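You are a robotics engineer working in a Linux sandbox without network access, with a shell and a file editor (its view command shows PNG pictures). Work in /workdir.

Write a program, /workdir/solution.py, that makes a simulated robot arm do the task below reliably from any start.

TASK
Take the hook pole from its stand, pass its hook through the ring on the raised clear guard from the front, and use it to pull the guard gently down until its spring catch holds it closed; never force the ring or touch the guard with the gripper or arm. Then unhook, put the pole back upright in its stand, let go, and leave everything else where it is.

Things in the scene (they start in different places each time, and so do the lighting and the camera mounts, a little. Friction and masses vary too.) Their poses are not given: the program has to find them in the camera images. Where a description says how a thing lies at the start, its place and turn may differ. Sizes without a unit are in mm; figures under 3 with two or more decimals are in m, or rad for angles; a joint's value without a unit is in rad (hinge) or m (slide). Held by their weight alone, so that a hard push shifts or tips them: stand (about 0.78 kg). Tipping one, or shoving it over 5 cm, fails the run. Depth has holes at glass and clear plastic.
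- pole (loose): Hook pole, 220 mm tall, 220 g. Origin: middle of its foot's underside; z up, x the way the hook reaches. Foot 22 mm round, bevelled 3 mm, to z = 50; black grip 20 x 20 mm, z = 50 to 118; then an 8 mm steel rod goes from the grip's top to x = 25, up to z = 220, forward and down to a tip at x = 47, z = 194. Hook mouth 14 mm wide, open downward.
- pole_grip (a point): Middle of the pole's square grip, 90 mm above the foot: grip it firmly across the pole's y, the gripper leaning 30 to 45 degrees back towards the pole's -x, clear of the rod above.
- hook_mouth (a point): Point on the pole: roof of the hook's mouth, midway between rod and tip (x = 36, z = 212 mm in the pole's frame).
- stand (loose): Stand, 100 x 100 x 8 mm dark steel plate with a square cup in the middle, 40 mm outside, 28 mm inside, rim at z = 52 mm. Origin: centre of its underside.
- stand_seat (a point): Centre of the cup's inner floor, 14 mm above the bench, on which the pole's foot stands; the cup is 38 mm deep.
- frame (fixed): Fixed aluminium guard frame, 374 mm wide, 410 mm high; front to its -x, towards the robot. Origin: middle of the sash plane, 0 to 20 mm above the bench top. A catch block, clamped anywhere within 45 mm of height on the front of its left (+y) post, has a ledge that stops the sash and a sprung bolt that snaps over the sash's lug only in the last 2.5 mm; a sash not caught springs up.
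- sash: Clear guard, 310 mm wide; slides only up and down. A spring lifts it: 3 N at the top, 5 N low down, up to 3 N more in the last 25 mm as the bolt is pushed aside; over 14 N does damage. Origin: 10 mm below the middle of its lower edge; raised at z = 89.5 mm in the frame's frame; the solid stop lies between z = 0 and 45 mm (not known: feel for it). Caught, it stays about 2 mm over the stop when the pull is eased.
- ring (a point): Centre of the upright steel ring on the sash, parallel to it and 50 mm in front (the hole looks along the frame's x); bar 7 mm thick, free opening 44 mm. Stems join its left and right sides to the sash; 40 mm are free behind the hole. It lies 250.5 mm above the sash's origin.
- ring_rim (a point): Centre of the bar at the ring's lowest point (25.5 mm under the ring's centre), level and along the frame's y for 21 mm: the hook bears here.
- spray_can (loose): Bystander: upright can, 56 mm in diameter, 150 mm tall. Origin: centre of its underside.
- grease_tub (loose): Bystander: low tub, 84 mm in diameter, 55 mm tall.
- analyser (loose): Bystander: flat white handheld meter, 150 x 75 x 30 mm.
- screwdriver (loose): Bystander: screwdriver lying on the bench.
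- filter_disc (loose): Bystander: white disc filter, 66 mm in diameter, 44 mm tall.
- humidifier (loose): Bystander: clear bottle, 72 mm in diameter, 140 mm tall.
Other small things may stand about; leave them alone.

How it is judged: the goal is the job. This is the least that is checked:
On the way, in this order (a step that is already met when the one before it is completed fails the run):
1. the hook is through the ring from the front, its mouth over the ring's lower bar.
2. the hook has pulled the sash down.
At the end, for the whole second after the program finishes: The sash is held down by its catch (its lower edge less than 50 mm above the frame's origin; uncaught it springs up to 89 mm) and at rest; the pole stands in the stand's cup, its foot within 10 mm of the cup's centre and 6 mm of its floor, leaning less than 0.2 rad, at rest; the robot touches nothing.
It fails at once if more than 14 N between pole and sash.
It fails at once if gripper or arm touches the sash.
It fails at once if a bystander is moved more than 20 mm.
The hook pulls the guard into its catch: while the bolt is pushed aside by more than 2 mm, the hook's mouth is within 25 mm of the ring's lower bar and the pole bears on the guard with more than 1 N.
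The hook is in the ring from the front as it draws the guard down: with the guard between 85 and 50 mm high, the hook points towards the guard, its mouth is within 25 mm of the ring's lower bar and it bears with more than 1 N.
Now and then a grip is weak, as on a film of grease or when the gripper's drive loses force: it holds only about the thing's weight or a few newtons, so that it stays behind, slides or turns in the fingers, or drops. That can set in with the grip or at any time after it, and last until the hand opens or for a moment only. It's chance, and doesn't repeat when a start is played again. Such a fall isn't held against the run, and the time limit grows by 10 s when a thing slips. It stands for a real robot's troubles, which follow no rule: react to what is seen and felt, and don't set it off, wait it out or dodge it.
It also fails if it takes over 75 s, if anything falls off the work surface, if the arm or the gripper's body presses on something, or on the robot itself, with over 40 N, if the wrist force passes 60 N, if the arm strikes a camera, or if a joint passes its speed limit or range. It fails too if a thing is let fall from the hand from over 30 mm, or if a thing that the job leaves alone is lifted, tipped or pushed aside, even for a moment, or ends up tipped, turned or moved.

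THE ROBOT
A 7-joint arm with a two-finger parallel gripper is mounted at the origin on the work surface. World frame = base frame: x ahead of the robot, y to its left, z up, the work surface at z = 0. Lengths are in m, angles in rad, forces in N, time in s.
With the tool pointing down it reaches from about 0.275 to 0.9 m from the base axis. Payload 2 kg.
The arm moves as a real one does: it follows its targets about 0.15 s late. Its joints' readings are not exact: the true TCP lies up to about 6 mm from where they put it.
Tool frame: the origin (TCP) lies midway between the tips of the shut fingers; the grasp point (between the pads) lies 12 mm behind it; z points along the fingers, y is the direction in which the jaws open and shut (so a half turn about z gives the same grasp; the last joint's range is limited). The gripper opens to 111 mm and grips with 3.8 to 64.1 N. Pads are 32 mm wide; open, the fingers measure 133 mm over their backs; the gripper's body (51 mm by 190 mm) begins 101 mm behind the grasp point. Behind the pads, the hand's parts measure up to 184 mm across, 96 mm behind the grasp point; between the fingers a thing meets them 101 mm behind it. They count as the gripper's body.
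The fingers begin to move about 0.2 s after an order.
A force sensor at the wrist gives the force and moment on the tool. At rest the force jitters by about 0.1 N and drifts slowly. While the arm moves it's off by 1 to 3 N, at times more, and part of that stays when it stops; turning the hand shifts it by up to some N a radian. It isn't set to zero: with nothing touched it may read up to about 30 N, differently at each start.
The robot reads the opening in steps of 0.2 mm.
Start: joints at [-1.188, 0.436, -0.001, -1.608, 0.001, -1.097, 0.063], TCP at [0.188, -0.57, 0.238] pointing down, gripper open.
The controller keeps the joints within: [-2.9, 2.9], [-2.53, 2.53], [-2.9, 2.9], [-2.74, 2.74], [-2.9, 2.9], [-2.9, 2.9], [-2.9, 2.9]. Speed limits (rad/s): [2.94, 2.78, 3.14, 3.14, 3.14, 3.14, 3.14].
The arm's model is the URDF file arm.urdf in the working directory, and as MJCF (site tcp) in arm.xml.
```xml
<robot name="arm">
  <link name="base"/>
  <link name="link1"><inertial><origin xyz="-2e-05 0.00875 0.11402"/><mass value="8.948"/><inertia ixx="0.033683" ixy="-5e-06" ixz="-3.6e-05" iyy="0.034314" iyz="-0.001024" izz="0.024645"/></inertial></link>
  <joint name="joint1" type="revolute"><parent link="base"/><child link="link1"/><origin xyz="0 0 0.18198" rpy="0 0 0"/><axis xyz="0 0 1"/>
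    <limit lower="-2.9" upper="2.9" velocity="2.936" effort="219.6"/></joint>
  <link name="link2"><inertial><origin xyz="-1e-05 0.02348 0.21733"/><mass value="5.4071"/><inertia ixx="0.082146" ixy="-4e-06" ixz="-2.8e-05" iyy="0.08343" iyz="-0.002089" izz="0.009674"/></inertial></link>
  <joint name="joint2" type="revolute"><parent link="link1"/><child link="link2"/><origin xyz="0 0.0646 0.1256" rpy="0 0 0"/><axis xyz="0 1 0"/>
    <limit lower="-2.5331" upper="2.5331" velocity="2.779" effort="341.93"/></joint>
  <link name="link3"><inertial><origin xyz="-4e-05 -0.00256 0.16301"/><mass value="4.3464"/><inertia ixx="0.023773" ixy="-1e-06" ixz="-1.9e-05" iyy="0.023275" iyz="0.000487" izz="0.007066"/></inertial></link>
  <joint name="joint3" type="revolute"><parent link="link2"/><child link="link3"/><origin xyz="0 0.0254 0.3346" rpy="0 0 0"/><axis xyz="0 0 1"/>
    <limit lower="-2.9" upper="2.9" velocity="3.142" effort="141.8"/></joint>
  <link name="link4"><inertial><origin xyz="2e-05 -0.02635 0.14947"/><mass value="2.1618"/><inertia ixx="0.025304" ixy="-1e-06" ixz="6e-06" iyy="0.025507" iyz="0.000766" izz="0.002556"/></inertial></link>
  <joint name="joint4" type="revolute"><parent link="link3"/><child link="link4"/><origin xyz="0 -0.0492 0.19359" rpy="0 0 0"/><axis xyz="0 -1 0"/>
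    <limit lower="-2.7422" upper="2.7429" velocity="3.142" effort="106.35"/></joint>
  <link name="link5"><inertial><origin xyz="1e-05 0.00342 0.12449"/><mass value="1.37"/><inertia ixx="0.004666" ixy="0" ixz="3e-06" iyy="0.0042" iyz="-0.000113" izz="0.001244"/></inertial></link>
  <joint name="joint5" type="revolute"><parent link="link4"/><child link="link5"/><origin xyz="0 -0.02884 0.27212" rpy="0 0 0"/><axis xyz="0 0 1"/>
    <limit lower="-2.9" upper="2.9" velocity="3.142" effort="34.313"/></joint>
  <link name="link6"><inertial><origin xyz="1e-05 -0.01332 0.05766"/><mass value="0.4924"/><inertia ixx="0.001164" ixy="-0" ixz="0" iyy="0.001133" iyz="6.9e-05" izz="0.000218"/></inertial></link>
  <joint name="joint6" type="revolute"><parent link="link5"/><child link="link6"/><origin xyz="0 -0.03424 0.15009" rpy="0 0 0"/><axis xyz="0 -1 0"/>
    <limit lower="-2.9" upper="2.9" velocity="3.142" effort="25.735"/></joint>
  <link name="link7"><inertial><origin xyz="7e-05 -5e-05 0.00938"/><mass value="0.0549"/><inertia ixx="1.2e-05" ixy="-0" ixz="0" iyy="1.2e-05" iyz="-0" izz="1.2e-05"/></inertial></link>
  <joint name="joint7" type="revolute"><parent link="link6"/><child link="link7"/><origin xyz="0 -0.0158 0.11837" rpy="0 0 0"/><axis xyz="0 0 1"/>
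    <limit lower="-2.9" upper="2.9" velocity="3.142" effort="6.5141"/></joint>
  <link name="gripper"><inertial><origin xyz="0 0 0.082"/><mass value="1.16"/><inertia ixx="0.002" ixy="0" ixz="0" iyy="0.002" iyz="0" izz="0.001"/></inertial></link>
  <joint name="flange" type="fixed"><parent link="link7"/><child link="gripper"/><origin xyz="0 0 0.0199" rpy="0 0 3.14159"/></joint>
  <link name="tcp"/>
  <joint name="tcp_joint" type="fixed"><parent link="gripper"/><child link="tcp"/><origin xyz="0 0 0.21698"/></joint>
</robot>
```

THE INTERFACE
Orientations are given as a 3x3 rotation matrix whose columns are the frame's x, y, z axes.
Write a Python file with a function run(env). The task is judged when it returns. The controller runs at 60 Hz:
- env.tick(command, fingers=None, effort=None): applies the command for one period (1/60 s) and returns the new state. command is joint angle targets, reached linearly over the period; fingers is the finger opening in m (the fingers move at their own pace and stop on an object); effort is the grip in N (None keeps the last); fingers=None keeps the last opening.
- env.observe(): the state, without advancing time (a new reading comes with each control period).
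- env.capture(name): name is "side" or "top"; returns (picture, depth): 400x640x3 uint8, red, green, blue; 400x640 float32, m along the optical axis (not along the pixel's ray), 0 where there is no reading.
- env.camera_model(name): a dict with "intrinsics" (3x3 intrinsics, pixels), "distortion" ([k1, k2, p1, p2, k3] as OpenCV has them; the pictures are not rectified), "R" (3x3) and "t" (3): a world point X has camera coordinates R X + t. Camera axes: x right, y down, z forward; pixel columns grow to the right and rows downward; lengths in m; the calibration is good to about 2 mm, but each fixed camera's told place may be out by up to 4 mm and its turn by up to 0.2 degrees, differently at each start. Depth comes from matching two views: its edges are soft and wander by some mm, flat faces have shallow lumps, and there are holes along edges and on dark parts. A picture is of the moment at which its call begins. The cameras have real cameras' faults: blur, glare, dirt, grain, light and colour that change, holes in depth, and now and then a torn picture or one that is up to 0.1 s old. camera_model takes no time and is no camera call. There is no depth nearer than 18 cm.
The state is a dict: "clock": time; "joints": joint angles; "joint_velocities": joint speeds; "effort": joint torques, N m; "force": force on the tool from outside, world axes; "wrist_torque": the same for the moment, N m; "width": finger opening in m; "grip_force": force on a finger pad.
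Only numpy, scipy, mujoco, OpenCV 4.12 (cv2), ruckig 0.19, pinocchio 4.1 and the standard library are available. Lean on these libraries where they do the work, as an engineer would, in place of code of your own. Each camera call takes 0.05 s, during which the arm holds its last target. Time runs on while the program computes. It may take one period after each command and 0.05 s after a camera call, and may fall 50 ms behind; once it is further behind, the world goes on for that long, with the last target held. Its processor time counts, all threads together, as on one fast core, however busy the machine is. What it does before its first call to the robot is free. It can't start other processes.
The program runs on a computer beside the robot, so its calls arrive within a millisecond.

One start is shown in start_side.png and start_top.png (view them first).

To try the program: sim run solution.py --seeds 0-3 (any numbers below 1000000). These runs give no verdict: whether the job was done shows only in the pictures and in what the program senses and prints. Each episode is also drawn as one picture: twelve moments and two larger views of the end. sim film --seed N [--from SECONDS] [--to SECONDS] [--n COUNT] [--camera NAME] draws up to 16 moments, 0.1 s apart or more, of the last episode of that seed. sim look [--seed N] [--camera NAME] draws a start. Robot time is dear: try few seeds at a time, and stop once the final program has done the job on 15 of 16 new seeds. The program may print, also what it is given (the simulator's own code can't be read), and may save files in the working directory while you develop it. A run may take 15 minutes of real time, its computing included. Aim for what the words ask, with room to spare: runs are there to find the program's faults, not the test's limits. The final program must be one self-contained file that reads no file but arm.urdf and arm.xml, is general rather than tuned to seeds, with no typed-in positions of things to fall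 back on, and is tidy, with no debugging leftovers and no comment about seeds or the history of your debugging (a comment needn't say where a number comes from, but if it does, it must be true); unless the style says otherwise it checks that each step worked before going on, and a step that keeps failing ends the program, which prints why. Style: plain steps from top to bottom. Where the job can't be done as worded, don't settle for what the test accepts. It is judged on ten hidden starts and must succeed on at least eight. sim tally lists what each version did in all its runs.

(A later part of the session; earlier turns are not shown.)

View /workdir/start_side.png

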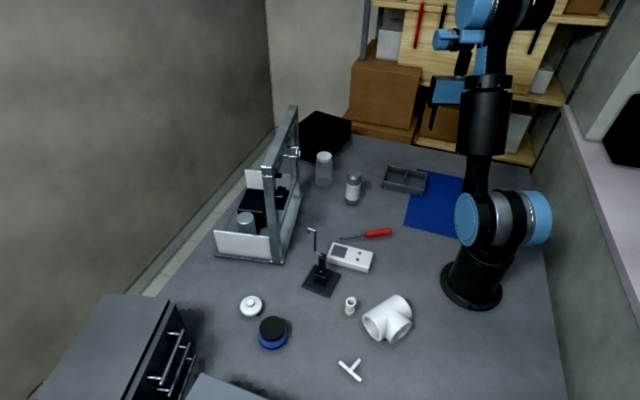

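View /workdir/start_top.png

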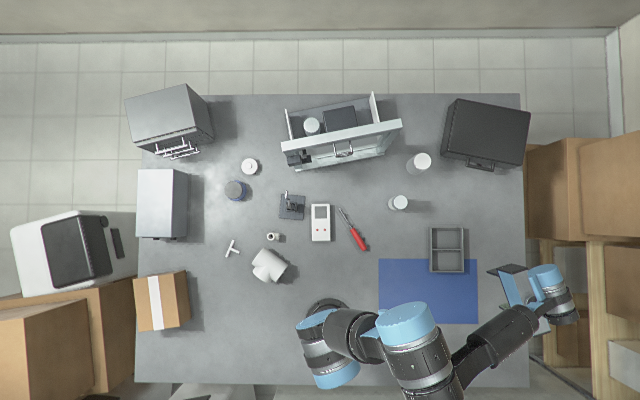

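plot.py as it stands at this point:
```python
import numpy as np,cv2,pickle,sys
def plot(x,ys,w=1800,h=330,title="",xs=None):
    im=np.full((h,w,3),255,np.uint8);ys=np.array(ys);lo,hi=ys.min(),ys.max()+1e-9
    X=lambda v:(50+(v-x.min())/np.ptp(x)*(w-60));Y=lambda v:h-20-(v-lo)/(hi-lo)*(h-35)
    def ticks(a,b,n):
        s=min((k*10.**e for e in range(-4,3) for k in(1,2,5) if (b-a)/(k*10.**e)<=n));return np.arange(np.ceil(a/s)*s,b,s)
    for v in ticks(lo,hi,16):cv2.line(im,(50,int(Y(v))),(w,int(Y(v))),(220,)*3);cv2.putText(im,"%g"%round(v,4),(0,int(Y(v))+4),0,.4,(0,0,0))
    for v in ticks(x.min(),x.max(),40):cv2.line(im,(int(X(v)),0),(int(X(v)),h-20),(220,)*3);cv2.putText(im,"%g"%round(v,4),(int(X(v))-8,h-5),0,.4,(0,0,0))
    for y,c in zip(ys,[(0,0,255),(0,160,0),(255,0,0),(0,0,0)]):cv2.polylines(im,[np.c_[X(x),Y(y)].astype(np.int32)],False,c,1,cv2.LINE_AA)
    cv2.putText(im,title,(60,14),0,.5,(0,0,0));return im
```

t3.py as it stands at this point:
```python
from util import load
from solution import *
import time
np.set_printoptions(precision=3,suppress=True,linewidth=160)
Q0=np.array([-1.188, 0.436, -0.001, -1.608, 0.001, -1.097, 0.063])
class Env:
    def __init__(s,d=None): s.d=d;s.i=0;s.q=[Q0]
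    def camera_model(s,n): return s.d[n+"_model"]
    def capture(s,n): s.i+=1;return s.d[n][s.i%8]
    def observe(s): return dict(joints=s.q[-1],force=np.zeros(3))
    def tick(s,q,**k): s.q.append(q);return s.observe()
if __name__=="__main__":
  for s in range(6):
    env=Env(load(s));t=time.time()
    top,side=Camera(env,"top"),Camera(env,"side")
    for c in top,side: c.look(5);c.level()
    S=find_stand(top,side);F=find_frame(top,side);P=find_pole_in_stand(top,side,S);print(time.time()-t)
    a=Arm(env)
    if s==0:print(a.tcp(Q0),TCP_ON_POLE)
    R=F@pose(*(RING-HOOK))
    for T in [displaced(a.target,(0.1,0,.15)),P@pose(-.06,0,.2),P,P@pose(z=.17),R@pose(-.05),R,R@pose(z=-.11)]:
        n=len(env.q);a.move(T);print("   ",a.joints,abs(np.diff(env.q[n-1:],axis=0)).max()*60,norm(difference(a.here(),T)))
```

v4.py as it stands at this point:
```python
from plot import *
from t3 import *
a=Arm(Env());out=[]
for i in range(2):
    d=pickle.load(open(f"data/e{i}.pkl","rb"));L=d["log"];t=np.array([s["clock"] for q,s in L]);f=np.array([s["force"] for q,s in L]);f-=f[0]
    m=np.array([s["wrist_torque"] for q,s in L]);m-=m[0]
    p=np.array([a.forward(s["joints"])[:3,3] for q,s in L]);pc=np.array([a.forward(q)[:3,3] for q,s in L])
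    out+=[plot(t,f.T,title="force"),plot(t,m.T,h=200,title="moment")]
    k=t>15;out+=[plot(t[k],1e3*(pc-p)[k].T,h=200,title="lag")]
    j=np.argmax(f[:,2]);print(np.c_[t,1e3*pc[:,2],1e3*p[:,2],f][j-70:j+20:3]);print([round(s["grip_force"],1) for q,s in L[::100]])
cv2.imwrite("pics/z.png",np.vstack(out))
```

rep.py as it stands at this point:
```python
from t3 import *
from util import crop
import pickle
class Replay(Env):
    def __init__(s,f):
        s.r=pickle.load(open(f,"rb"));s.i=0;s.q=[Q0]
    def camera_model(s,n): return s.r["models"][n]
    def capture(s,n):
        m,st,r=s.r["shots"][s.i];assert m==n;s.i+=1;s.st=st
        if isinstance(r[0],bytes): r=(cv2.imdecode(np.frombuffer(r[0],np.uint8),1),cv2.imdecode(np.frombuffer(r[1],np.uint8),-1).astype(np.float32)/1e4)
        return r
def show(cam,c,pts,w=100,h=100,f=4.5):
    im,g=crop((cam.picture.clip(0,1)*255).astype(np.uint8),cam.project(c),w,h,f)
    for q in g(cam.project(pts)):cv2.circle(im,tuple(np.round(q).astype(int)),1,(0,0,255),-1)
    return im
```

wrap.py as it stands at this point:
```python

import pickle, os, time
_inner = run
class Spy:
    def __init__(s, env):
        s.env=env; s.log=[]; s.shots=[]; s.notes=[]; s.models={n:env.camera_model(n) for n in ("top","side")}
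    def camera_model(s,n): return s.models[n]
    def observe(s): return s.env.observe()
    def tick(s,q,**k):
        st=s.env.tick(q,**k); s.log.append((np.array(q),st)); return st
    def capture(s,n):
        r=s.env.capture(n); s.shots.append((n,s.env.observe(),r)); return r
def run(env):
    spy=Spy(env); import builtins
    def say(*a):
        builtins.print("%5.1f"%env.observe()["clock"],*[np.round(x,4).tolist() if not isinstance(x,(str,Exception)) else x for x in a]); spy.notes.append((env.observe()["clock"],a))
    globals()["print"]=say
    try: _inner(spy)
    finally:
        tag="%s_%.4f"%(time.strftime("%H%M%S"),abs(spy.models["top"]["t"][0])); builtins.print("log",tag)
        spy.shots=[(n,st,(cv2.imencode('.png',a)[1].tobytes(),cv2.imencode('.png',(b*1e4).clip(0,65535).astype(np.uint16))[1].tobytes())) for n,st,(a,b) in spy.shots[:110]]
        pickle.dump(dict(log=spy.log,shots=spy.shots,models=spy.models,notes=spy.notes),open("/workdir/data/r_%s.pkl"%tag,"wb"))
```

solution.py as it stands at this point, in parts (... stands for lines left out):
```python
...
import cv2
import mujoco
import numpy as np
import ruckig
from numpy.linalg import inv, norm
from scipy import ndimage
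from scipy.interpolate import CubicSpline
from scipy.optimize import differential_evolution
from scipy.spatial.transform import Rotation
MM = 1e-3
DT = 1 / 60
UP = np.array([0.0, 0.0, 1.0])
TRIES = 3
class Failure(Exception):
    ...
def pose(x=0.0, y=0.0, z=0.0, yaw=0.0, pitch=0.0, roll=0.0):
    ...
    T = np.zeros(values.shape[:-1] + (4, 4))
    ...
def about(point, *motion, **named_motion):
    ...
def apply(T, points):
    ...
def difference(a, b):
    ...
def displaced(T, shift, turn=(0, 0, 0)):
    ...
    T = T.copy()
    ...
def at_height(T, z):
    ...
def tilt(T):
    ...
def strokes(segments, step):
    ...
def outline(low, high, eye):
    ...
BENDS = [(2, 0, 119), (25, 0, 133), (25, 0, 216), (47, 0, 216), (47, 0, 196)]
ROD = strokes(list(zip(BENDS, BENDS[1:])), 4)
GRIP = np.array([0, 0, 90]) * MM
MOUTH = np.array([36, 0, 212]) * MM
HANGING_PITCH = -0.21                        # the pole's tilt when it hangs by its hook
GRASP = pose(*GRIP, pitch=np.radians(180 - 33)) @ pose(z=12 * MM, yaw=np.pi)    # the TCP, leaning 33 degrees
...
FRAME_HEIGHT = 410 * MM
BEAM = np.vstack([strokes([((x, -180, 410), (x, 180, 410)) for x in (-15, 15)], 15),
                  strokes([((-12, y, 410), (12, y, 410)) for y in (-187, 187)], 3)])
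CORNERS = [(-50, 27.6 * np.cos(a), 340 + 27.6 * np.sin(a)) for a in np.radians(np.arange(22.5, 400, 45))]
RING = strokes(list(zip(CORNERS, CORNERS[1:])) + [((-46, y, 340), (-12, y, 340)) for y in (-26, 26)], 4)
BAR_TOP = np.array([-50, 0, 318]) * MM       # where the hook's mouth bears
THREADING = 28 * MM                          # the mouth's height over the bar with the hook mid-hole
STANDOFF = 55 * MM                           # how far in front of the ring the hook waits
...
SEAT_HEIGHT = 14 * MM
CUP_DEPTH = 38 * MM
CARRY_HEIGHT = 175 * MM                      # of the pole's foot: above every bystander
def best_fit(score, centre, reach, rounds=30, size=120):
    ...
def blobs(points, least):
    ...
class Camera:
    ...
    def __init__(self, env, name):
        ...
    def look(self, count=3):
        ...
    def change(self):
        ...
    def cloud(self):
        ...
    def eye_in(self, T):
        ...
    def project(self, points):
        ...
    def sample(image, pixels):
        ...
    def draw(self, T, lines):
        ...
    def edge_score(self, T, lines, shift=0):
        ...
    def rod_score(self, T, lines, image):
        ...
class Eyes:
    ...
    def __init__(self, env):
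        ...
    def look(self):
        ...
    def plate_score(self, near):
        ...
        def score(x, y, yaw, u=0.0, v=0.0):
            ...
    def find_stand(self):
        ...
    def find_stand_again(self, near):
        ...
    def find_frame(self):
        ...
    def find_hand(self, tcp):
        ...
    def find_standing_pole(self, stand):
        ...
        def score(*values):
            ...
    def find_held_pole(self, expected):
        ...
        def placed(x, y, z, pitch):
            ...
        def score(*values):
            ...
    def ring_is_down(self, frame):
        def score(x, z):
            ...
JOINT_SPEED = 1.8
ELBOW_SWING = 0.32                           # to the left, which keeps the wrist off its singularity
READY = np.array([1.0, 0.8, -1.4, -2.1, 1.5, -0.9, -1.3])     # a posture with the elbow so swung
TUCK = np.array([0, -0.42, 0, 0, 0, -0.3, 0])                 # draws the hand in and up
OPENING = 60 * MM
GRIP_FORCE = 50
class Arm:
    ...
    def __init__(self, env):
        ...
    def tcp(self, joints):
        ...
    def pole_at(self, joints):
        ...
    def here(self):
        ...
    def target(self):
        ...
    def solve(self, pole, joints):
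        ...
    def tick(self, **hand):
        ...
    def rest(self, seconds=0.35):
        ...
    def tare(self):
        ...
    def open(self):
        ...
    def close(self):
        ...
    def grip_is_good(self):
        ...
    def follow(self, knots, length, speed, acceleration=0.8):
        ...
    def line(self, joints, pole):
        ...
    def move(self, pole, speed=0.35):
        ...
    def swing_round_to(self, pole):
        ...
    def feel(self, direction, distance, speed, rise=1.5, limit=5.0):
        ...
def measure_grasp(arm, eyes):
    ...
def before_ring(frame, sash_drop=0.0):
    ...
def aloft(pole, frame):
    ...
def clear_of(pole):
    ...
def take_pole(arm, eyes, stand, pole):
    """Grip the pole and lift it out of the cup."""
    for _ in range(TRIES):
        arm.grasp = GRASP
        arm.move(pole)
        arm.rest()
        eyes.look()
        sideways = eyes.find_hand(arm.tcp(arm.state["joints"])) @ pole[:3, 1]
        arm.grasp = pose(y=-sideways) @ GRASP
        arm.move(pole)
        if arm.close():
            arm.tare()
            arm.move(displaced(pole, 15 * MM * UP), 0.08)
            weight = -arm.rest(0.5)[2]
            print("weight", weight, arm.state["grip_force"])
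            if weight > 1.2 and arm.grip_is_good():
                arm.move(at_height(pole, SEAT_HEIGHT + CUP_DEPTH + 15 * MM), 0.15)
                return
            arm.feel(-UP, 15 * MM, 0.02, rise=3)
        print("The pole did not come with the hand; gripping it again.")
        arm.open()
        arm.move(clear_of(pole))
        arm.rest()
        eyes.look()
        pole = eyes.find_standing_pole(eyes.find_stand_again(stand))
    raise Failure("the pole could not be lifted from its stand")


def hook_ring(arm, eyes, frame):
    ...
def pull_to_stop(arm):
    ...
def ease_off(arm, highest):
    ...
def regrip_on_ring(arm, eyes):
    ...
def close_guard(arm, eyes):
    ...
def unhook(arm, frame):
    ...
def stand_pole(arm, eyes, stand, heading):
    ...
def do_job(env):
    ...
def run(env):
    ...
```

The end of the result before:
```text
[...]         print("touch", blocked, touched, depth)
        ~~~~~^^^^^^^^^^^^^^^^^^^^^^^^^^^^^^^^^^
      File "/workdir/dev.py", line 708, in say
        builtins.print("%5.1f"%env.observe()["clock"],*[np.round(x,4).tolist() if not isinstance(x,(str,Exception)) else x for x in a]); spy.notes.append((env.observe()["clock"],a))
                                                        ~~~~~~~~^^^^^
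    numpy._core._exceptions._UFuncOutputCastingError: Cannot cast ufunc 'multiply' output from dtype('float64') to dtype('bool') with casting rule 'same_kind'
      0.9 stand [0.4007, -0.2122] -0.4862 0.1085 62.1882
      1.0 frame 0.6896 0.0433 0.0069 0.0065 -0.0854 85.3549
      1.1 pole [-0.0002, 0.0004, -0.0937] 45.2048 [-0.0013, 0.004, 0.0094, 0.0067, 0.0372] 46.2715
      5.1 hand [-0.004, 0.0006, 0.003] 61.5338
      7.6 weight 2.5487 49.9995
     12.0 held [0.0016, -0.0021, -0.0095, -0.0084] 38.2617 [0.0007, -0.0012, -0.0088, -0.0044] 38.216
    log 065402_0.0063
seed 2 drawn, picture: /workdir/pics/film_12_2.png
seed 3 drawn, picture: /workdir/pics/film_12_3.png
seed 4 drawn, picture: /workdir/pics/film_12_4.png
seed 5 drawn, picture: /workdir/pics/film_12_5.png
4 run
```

```bash
cd /workdir; python3 - <<'E'
s=open("solution.py").read()
s=s.replace("""        arm.move(pole)
        if arm.close():
            arm.tare()
""","""        arm.move(pole)
        arm.tare()
        if arm.close():
""")
s=s.replace("""        arm.move(pole)
        arm.rest()
        eyes.look()
        sideways""","""        arm.move(pole)
        arm.tare()
        eyes.look()
        sideways""").replace("""        arm.move(pole)
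        arm.tare()
        if arm.close():""","""        arm.move(pole)
        if arm.close():""")
open("solution.py","w").write(s)
E
sed -i 's/(str,Exception)/(str,Exception,bool,np.bool_)/' wrap.py; rm data/r_*; cat solution.py wrap.py > dev.py; sim run dev.py --seeds 2-5
```

```text
seed 2: ran (44.22 s, 2.62 s of it while the program computed)
  peaks (forces smoothed over 0.04 s; joint_speed as a share of its limit): {'wrist_N': 9.37, 'joint_speed': 0.62}
  printed:
      0.9 stand [0.5118, 0.253] -0.6174 1.5282 67.4259
      1.0 frame 0.6714 -0.0268 0.0154 0.0135 -0.1607 86.4881
      1.2 pole [-0.0003, 0.0019, 0.2082] 47.4517 [-0.0021, 0.0026, 0.2276, 0.0088, 0.0099] 47.8831
      5.4 hand [0.005, 0.0033, 0.0009] 79.7295
      7.7 weight 2.5703 49.9997
     11.9 held [-0.0009, -0.0014, 0.0018, -0.0026] 38.1832 [-0.0009, -0.0015, 0.0017, -0.0027] 38.1711
     16.0 touch False True 0.0048
     18.8 bar 0.0275
     21.0 bolt 0.0307
     25.9 stop True 0.0285
     26.4 eased 0.0058
     27.3 held [0.0005, 0.0002, -0.0042, 0.0073] 34.4695 [0.0006, 0.0005, 0.027, 0.0008] 33.052
     36.1 held [-0.0003, -0.0001, 0.0028, -0.0047] 39.1418 [-0.0001, -0.0005, 0.0023, -0.0049] 39.1244
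     36.1 stand moved -0.0001 0.0009 0.0503 58.6553
     39.4 floor -0.0003 [-0.94, 0.5582, 7.2553]
     42.1 stand moved -0.0005 0.0007 0.0375 67.2536
     42.3 pole [0.0019, 0.0007, 0.1681] 48.5119 [0.0026, 0.004, 0.2756, -0.0119, 0.0314] 49.0779
     42.3 ring 29.1955 [0.0013, -0.0523] 48.0914
     42.3 Done: the guard is closed and the pole is back in its stand.
    log 065520_0.0135
seed 3: ran (44.2 s, 2.7 s of it while the program computed)
  peaks (forces smoothed over 0.04 s; joint_speed as a share of its limit): {'wrist_N': 6.84, 'joint_speed': 0.62}
  printed:
      1.0 stand [0.5684, 0.2374] -0.0556 0.5489 72.5764
      1.1 frame 0.66 -0.0378 0.0137 0.0135 0.033 81.2258
      1.3 pole [0.0005, 0.0009, -0.0625] 49.8685 [-0.0002, 0.0011, -0.0524, 0.0037, 0.0029] 49.8616
      5.4 hand [-0.0014, -0.0029, 0.0051] 84.5658
      7.7 weight 2.4513 49.8384
     12.1 held [-0.0019, 0.0012, -0.0026, 0.0066] 40.2424 [-0.0018, 0.0011, -0.0026, 0.0079] 40.2553
     16.0 touch False True 0.0037
     19.1 bar 0.031
     21.4 bolt 0.0323
     26.2 stop True 0.0283
     26.7 eased 0.0058
     27.6 held [-0.0014, 0.0007, 0.0053, -0.0232] 32.5215 [-0.0013, 0.0005, 0.0048, -0.031] 32.6585
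     36.5 held [0.0002, 0.0024, 0.0018, 0.0389] 36.987 [0.0001, 0.0024, 0.0018, 0.0398] 36.9806
     36.5 stand moved -0.0001 0.0002 0.0047 61.6857
     39.4 floor 0.0046 [-3.3808, 1.3463, 6.344]
     42.1 stand moved 0.0022 -0.0006 0.0002 71.7843
     42.2 pole [0.0027, -0.0025, -0.0421] 49.0701 [-0.0034, 0.0028, -0.1042, 0.05, 0.0303] 49.4716
     42.2 ring 24.1197 [0.0, -0.0516] 39.1354
     42.2 Done: the guard is closed and the pole is back in its stand.
    log 065518_0.0146
seed 4: ran (44.18 s, 2.61 s of it while the program computed)
  peaks (forces smoothed over 0.04 s; joint_speed as a share of its limit): {'wrist_N': 15.39, 'joint_speed': 0.62}
  printed:
      0.9 stand [0.4664, 0.2045] -0.8405 0.8447 70.8278
      1.0 frame 0.6937 0.0008 0.0148 0.0157 -0.1701 85.778
      1.2 pole [0.0004, 0.0007, 0.1378] 47.386 [0.0015, 0.0039, 0.2021, -0.0094, 0.0236] 48.3892
      5.4 hand [-0.0031, -0.0001, 0.0023] 79.2299
      7.6 weight 2.2913 49.7952
     11.6 held [-0.0005, -0.0003, -0.0068, 0.0082] 37.2262 [-0.0006, -0.0003, -0.0067, 0.0093] 37.2241
     15.8 touch False True 0.0054
     19.0 bar 0.0336
     20.4 bolt 0.0197
     25.2 stop True 0.0283
     25.7 eased 0.0056
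     26.7 held [-0.0002, -0.0011, -0.002, 0.0057] 37.8382 [-0.0001, -0.001, -0.0018, 0.0048] 37.8396
     35.3 held [0.0003, 0.0008, 0.0022, 0.0018] 40.925 [0.0004, 0.0007, 0.002, -0.0001] 40.9214
     35.3 stand moved 0.0017 0.0006 -0.0243 64.6454
     39.3 floor -0.0065 [-1.7207, 0.5268, 8.818]
     42.0 stand moved 0.0005 -0.0001 -0.0037 71.6698
     42.1 pole [0.0033, 0.0027, 0.2293] 47.1811 [0.0035, 0.0034, 0.2442, -0.0022, 0.0091] 47.3776
     42.1 ring 31.1799 [0.003, -0.044] 47.7889
     42.1 Done: the guard is closed and the pole is back in its stand.
    log 065518_0.0121
seed 5: ran (45.06 s, 2.56 s of it while the program computed)
  peaks (forces smoothed over 0.04 s; joint_speed as a share of its limit): {'wrist_N': 11.1, 'joint_speed': 0.47}
  printed:
      0.9 stand [0.4007, -0.2122] -0.4862 0.1085 62.1882
      1.0 frame 0.6896 0.0433 0.0069 0.0065 -0.0854 85.3549
      1.2 pole [-0.0002, 0.0004, -0.0937] 45.2048 [-0.0013, 0.004, 0.0094, 0.0067, 0.0372] 46.2715
      5.1 hand [-0.0046, 0.0023, 0.0051] 61.694
      7.4 weight 2.1341 49.9032
     11.8 held [-0.004, 0.0005, -0.0045, 0.036] 36.611 [-0.0042, 0.0004, -0.0046, 0.038] 36.609
     15.6 touch False True 0.0032
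     18.7 bar 0.0324
     21.5 bolt 0.0395
     26.3 stop True 0.0282
     26.8 eased 0.0056
     27.7 held [0.0042, -0.0026, 0.0006, -0.0129] 36.9204 [0.0031, -0.0018, 0.0016, -0.0106] 36.9302
     36.7 held [-0.0008, 0.003, 0.0016, -0.0187] 36.1919 [-0.0007, 0.003, 0.0017, -0.0201] 36.1879
     36.8 stand moved -0.0008 -0.0003 -0.0794 59.9854
     40.3 floor -0.0024 [-1.3806, 0.1974, 6.2814]
     43.0 stand moved -0.0007 -0.001 -0.0387 62.6994
     43.1 pole [-0.0002, 0.002, -0.099] 43.337 [-0.0007, 0.004, 0.0138, 0.0115, 0.0351] 44.0258
     43.1 ring 20.8728 [0.0003, -0.0641] 35.5979
     43.1 Done: the guard is closed and the pole is back in its stand.
    log 065519_0.0063
seed 2 drawn, picture: /workdir/pics/film_16_2.png
seed 3 drawn, picture: /workdir/pics/film_16_3.png
seed 4 drawn, picture: /workdir/pics/film_16_4.png
seed 5 drawn, picture: /workdir/pics/film_16_5.png
4 run
```

```bash
cd /workdir; cat > v4.py <<'E'
from plot import *
from t3 import *
import glob
a=Arm(Env());out=[]
for fn in sorted(glob.glob(sys.argv[1])):
    d=pickle.load(open(fn,"rb"));L=d["log"];t=np.array([s["clock"] for q,s in L]);f=np.array([s["force"] for q,s in L]);f-=f[0]
    k=(t>float(sys.argv[2]))&(t<float(sys.argv[3]))
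    out+=[plot(t[k],f[k].T,title=fn)]
    if len(sys.argv)>4:
        out+=[plot(t[k],np.array([[s["width"]*1e3,s["grip_force"]] for q,s in L])[k].T,h=200,title="width, grip"),plot(t[k],np.array([s["wrist_torque"] for q,s in L])[k].T,h=200,title="moment"),plot(t[k],np.array([[1e3*a.pole_at(s["joints"])[2,3]] for q,s in L])[k].T,h=200,title="z")]
cv2.imwrite("pics/z.png",np.vstack(out))
E
python3 v4.py "data/r_*" 5 42
```

View /workdir/pics/z.png

View /workdir/pics/film_16_5.png

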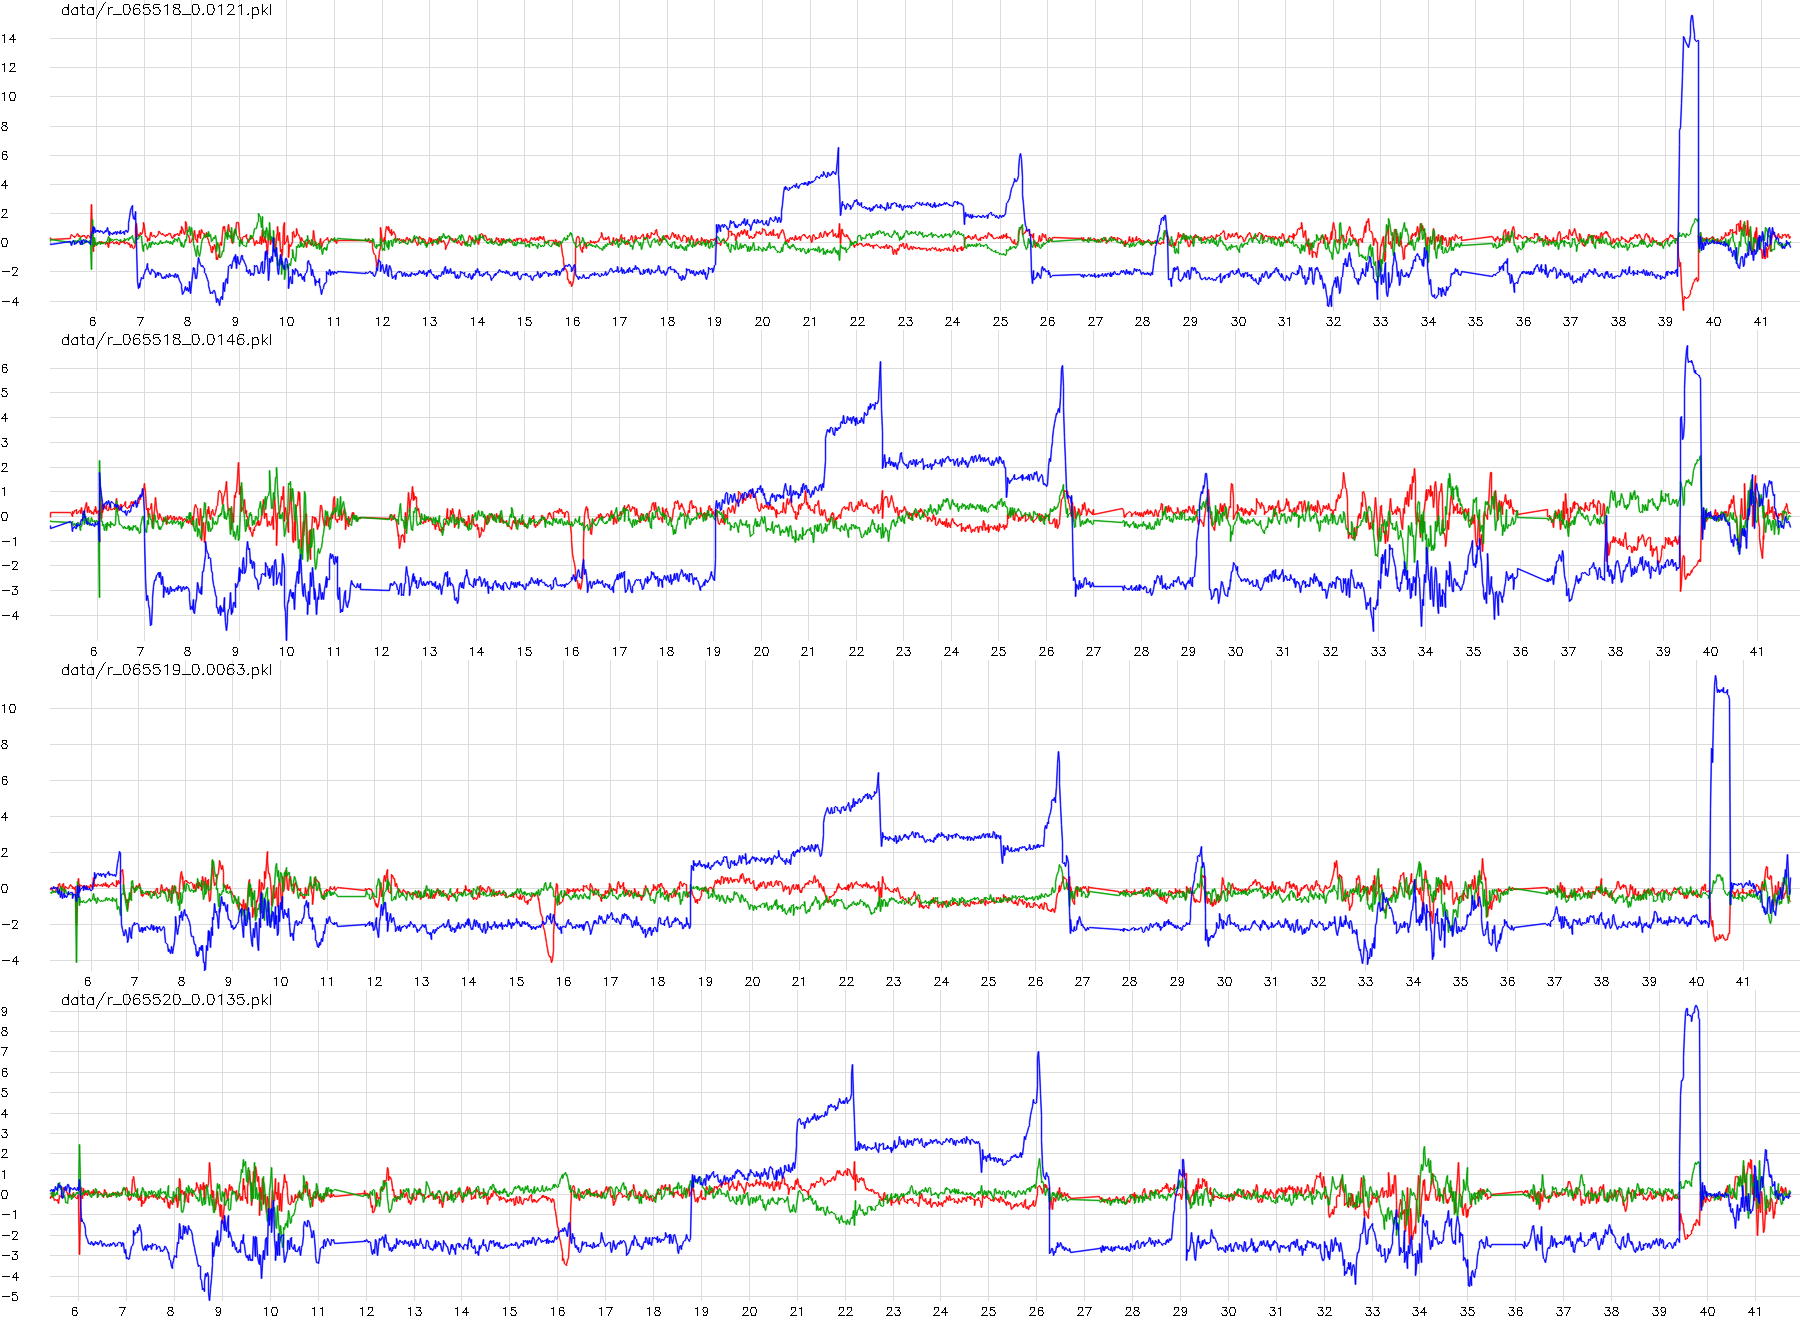

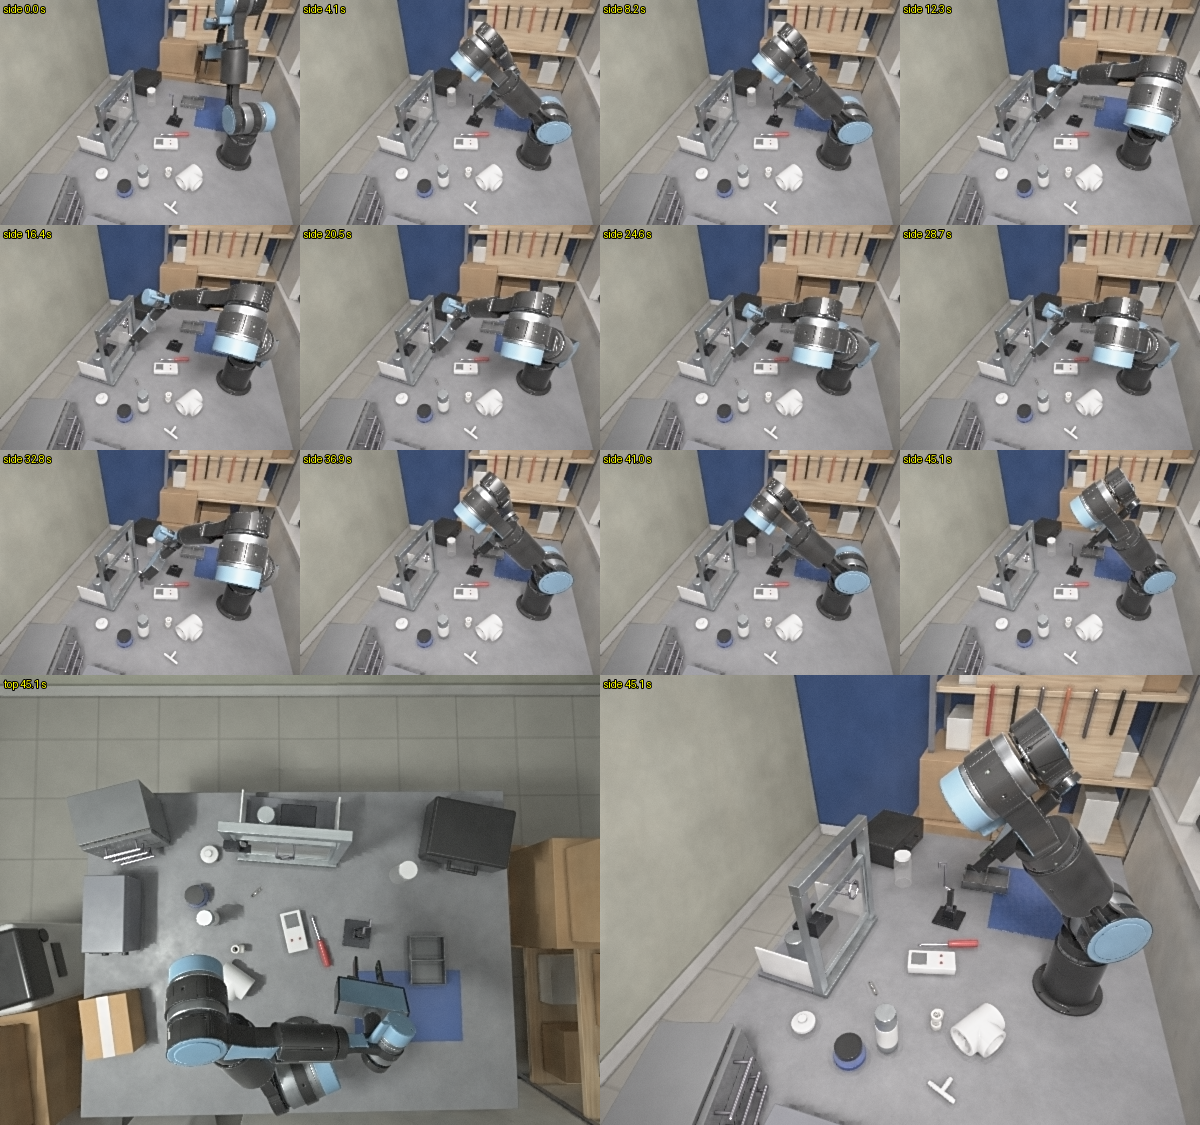

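```bash
cd /workdir; cat > t6.py <<'E'
from rep import *
import glob,solution,sys
solution.print=lambda *a:None
rows=[]
for fn in sorted(glob.glob("data/r_*"))[:4]:
    env=Replay(fn);a=Arm(env);e=Eyes(env);S=e.find_stand();F=e.find_frame();P=e.find_standing_pole(S)
    e.look();sw=e.find_hand(a.tcp(env.st["joints"]))@P[:3,1];a.grasp=pose(y=-sw)@GRASP;r=[[],[]]
    for j in range(3):
        e.look();T=a.pole_at(env.st["joints"]);U,q=e.find_held_pole(T)
        for k,c in enumerate(e.both):
            if j!=1: r[k].append(show(c,apply(T,[.02,0,.13]),apply(T,ROD[::2,0]),40,22 if k==0 else 60,11))
    rows.append(np.vstack([np.hstack(x) for x in r]))
cv2.imwrite("pics/z.png",np.vstack([np.hstack(rows[:2]),np.hstack(rows[2:])]))
E
python3 t6.py
```

View /workdir/pics/z.png

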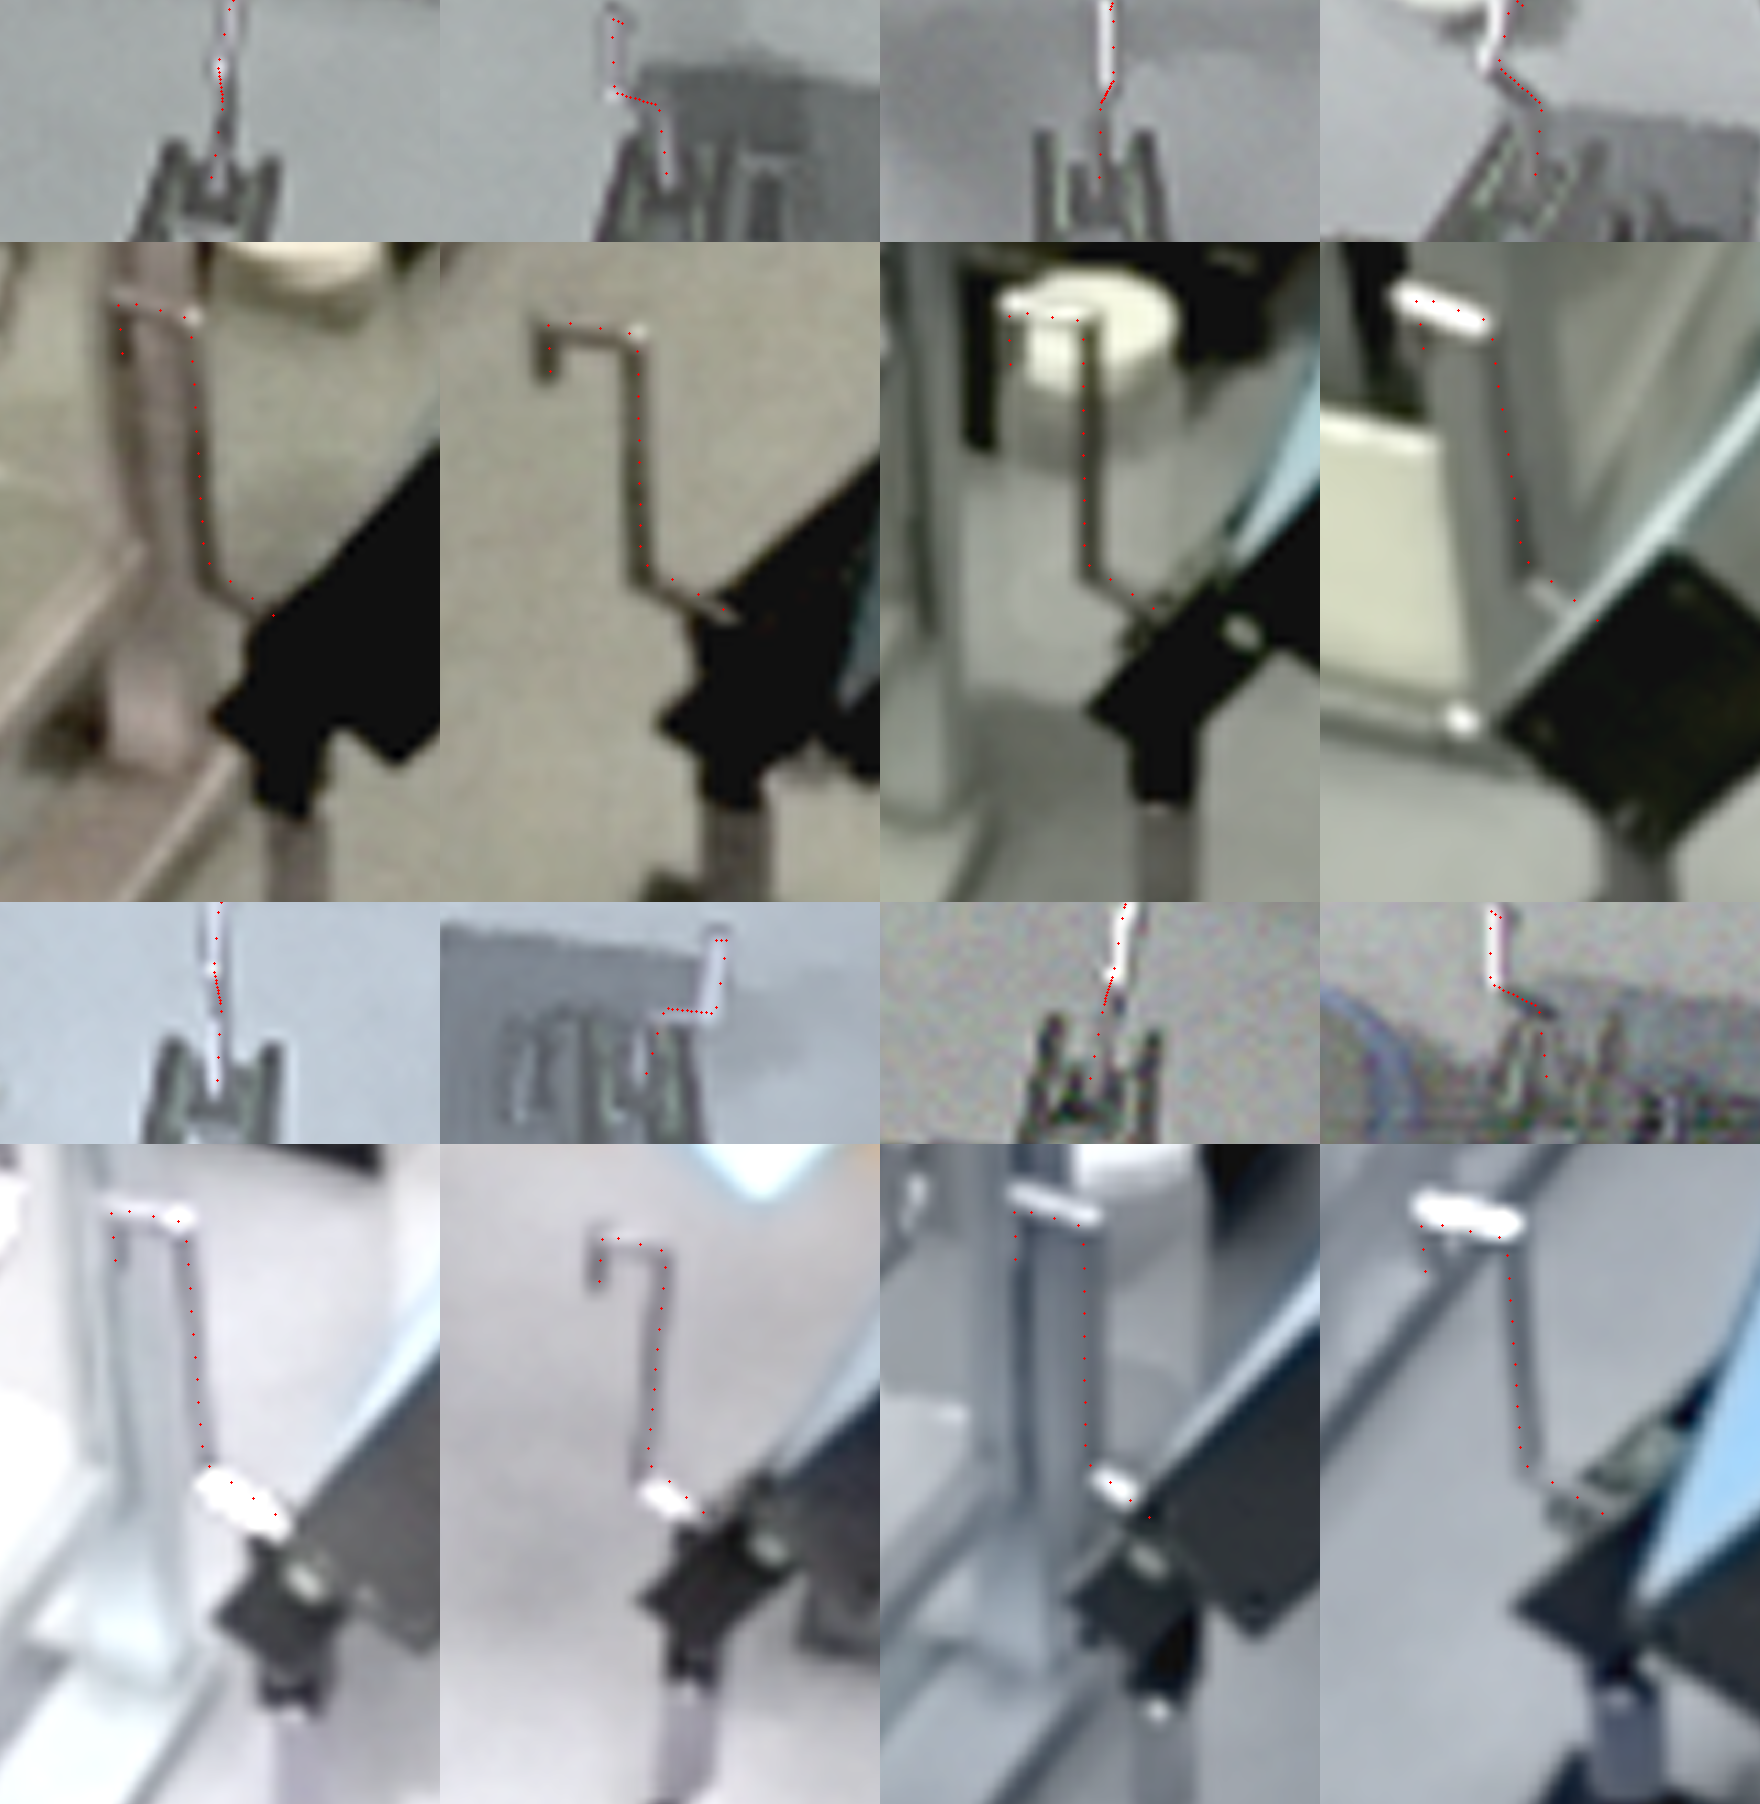

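```bash
cd /workdir; cat > t7.py <<'E'
from rep import *
import glob,solution,sys
solution.print=lambda *a:None
cases=[]
for fn in sorted(glob.glob("data/r_*"))[:4]:
    env=Replay(fn);a=Arm(env);e=Eyes(env);S=e.find_stand();F=e.find_frame();P=e.find_standing_pole(S)
    e.look();sw=e.find_hand(a.tcp(env.st["joints"]))@P[:3,1];a.grasp=pose(y=-sw)@GRASP
    for j in range(3):
        e.look();T=a.pole_at(env.st["joints"]);out=[]
        for lo,hi in((119,133),(117,130),(115,128),(113,126),(115,131),(118,127)):
            B=[(2,0,lo),(25,0,hi)]+BENDS[2:];R=strokes(list(zip(B,B[1:])),4);ims=[(c,i) for c in e.both for i in(c.picture,c.change())]
            sc=lambda x,y,z=0,p=0:sum(c.rod_score(T@about(GRIP,x,y,z,0,p),R,i) for c,i in ims)/2
            v0,q0=best_fit(sc,(0,0),(.008,.008),10,40);v,q=best_fit(sc,(0,0,0,0),(.01,.01,.01,.05),20,80)
            out.append((q0,q-q0,v[2]*1e3,v[3]*1e3))
        cases.append(out)
c=np.array(cases);print(c.mean(0),c.std(0),c[:,2],sep="\n")
E
python3 t7.py
```

```text
[[28.757  1.892 -2.432 13.811]
 [29.934  1.49  -0.297 20.083]
 [29.885  1.648  1.269 19.927]
 [29.488  1.951  1.394 23.54 ]
 [29.144  1.565  0.79  18.212]
 [29.006  1.44   0.181 18.644]]
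[[ 2.051  1.476  2.797 25.693]
 [ 2.248  1.334  2.924 23.615]
 [ 2.177  1.191  3.079 23.124]
 [ 2.318  0.964  3.549 21.443]
 [ 2.176  1.221  3.169 21.222]
 [ 2.171  1.404  2.763 20.784]]
[[ 30.185   0.127   0.42  -44.125]
 [ 29.916   1.921  -2.528  43.974]
 [ 30.13    4.049  -4.117  30.287]
 [ 32.483   0.462   0.16   36.188]
 [ 24.633   2.001   5.639  25.012]
 [ 29.157   1.09    5.155  11.293]
 [ 32.252   1.027   1.691  -2.531]
 [ 28.782   3.728  -1.84   45.931]
 [ 29.322   0.497  -0.409  21.849]
 [ 32.115   1.336   4.164  19.796]
 [ 27.618   2.426   4.794  23.261]
 [ 32.028   1.111   2.105  28.195]]
```

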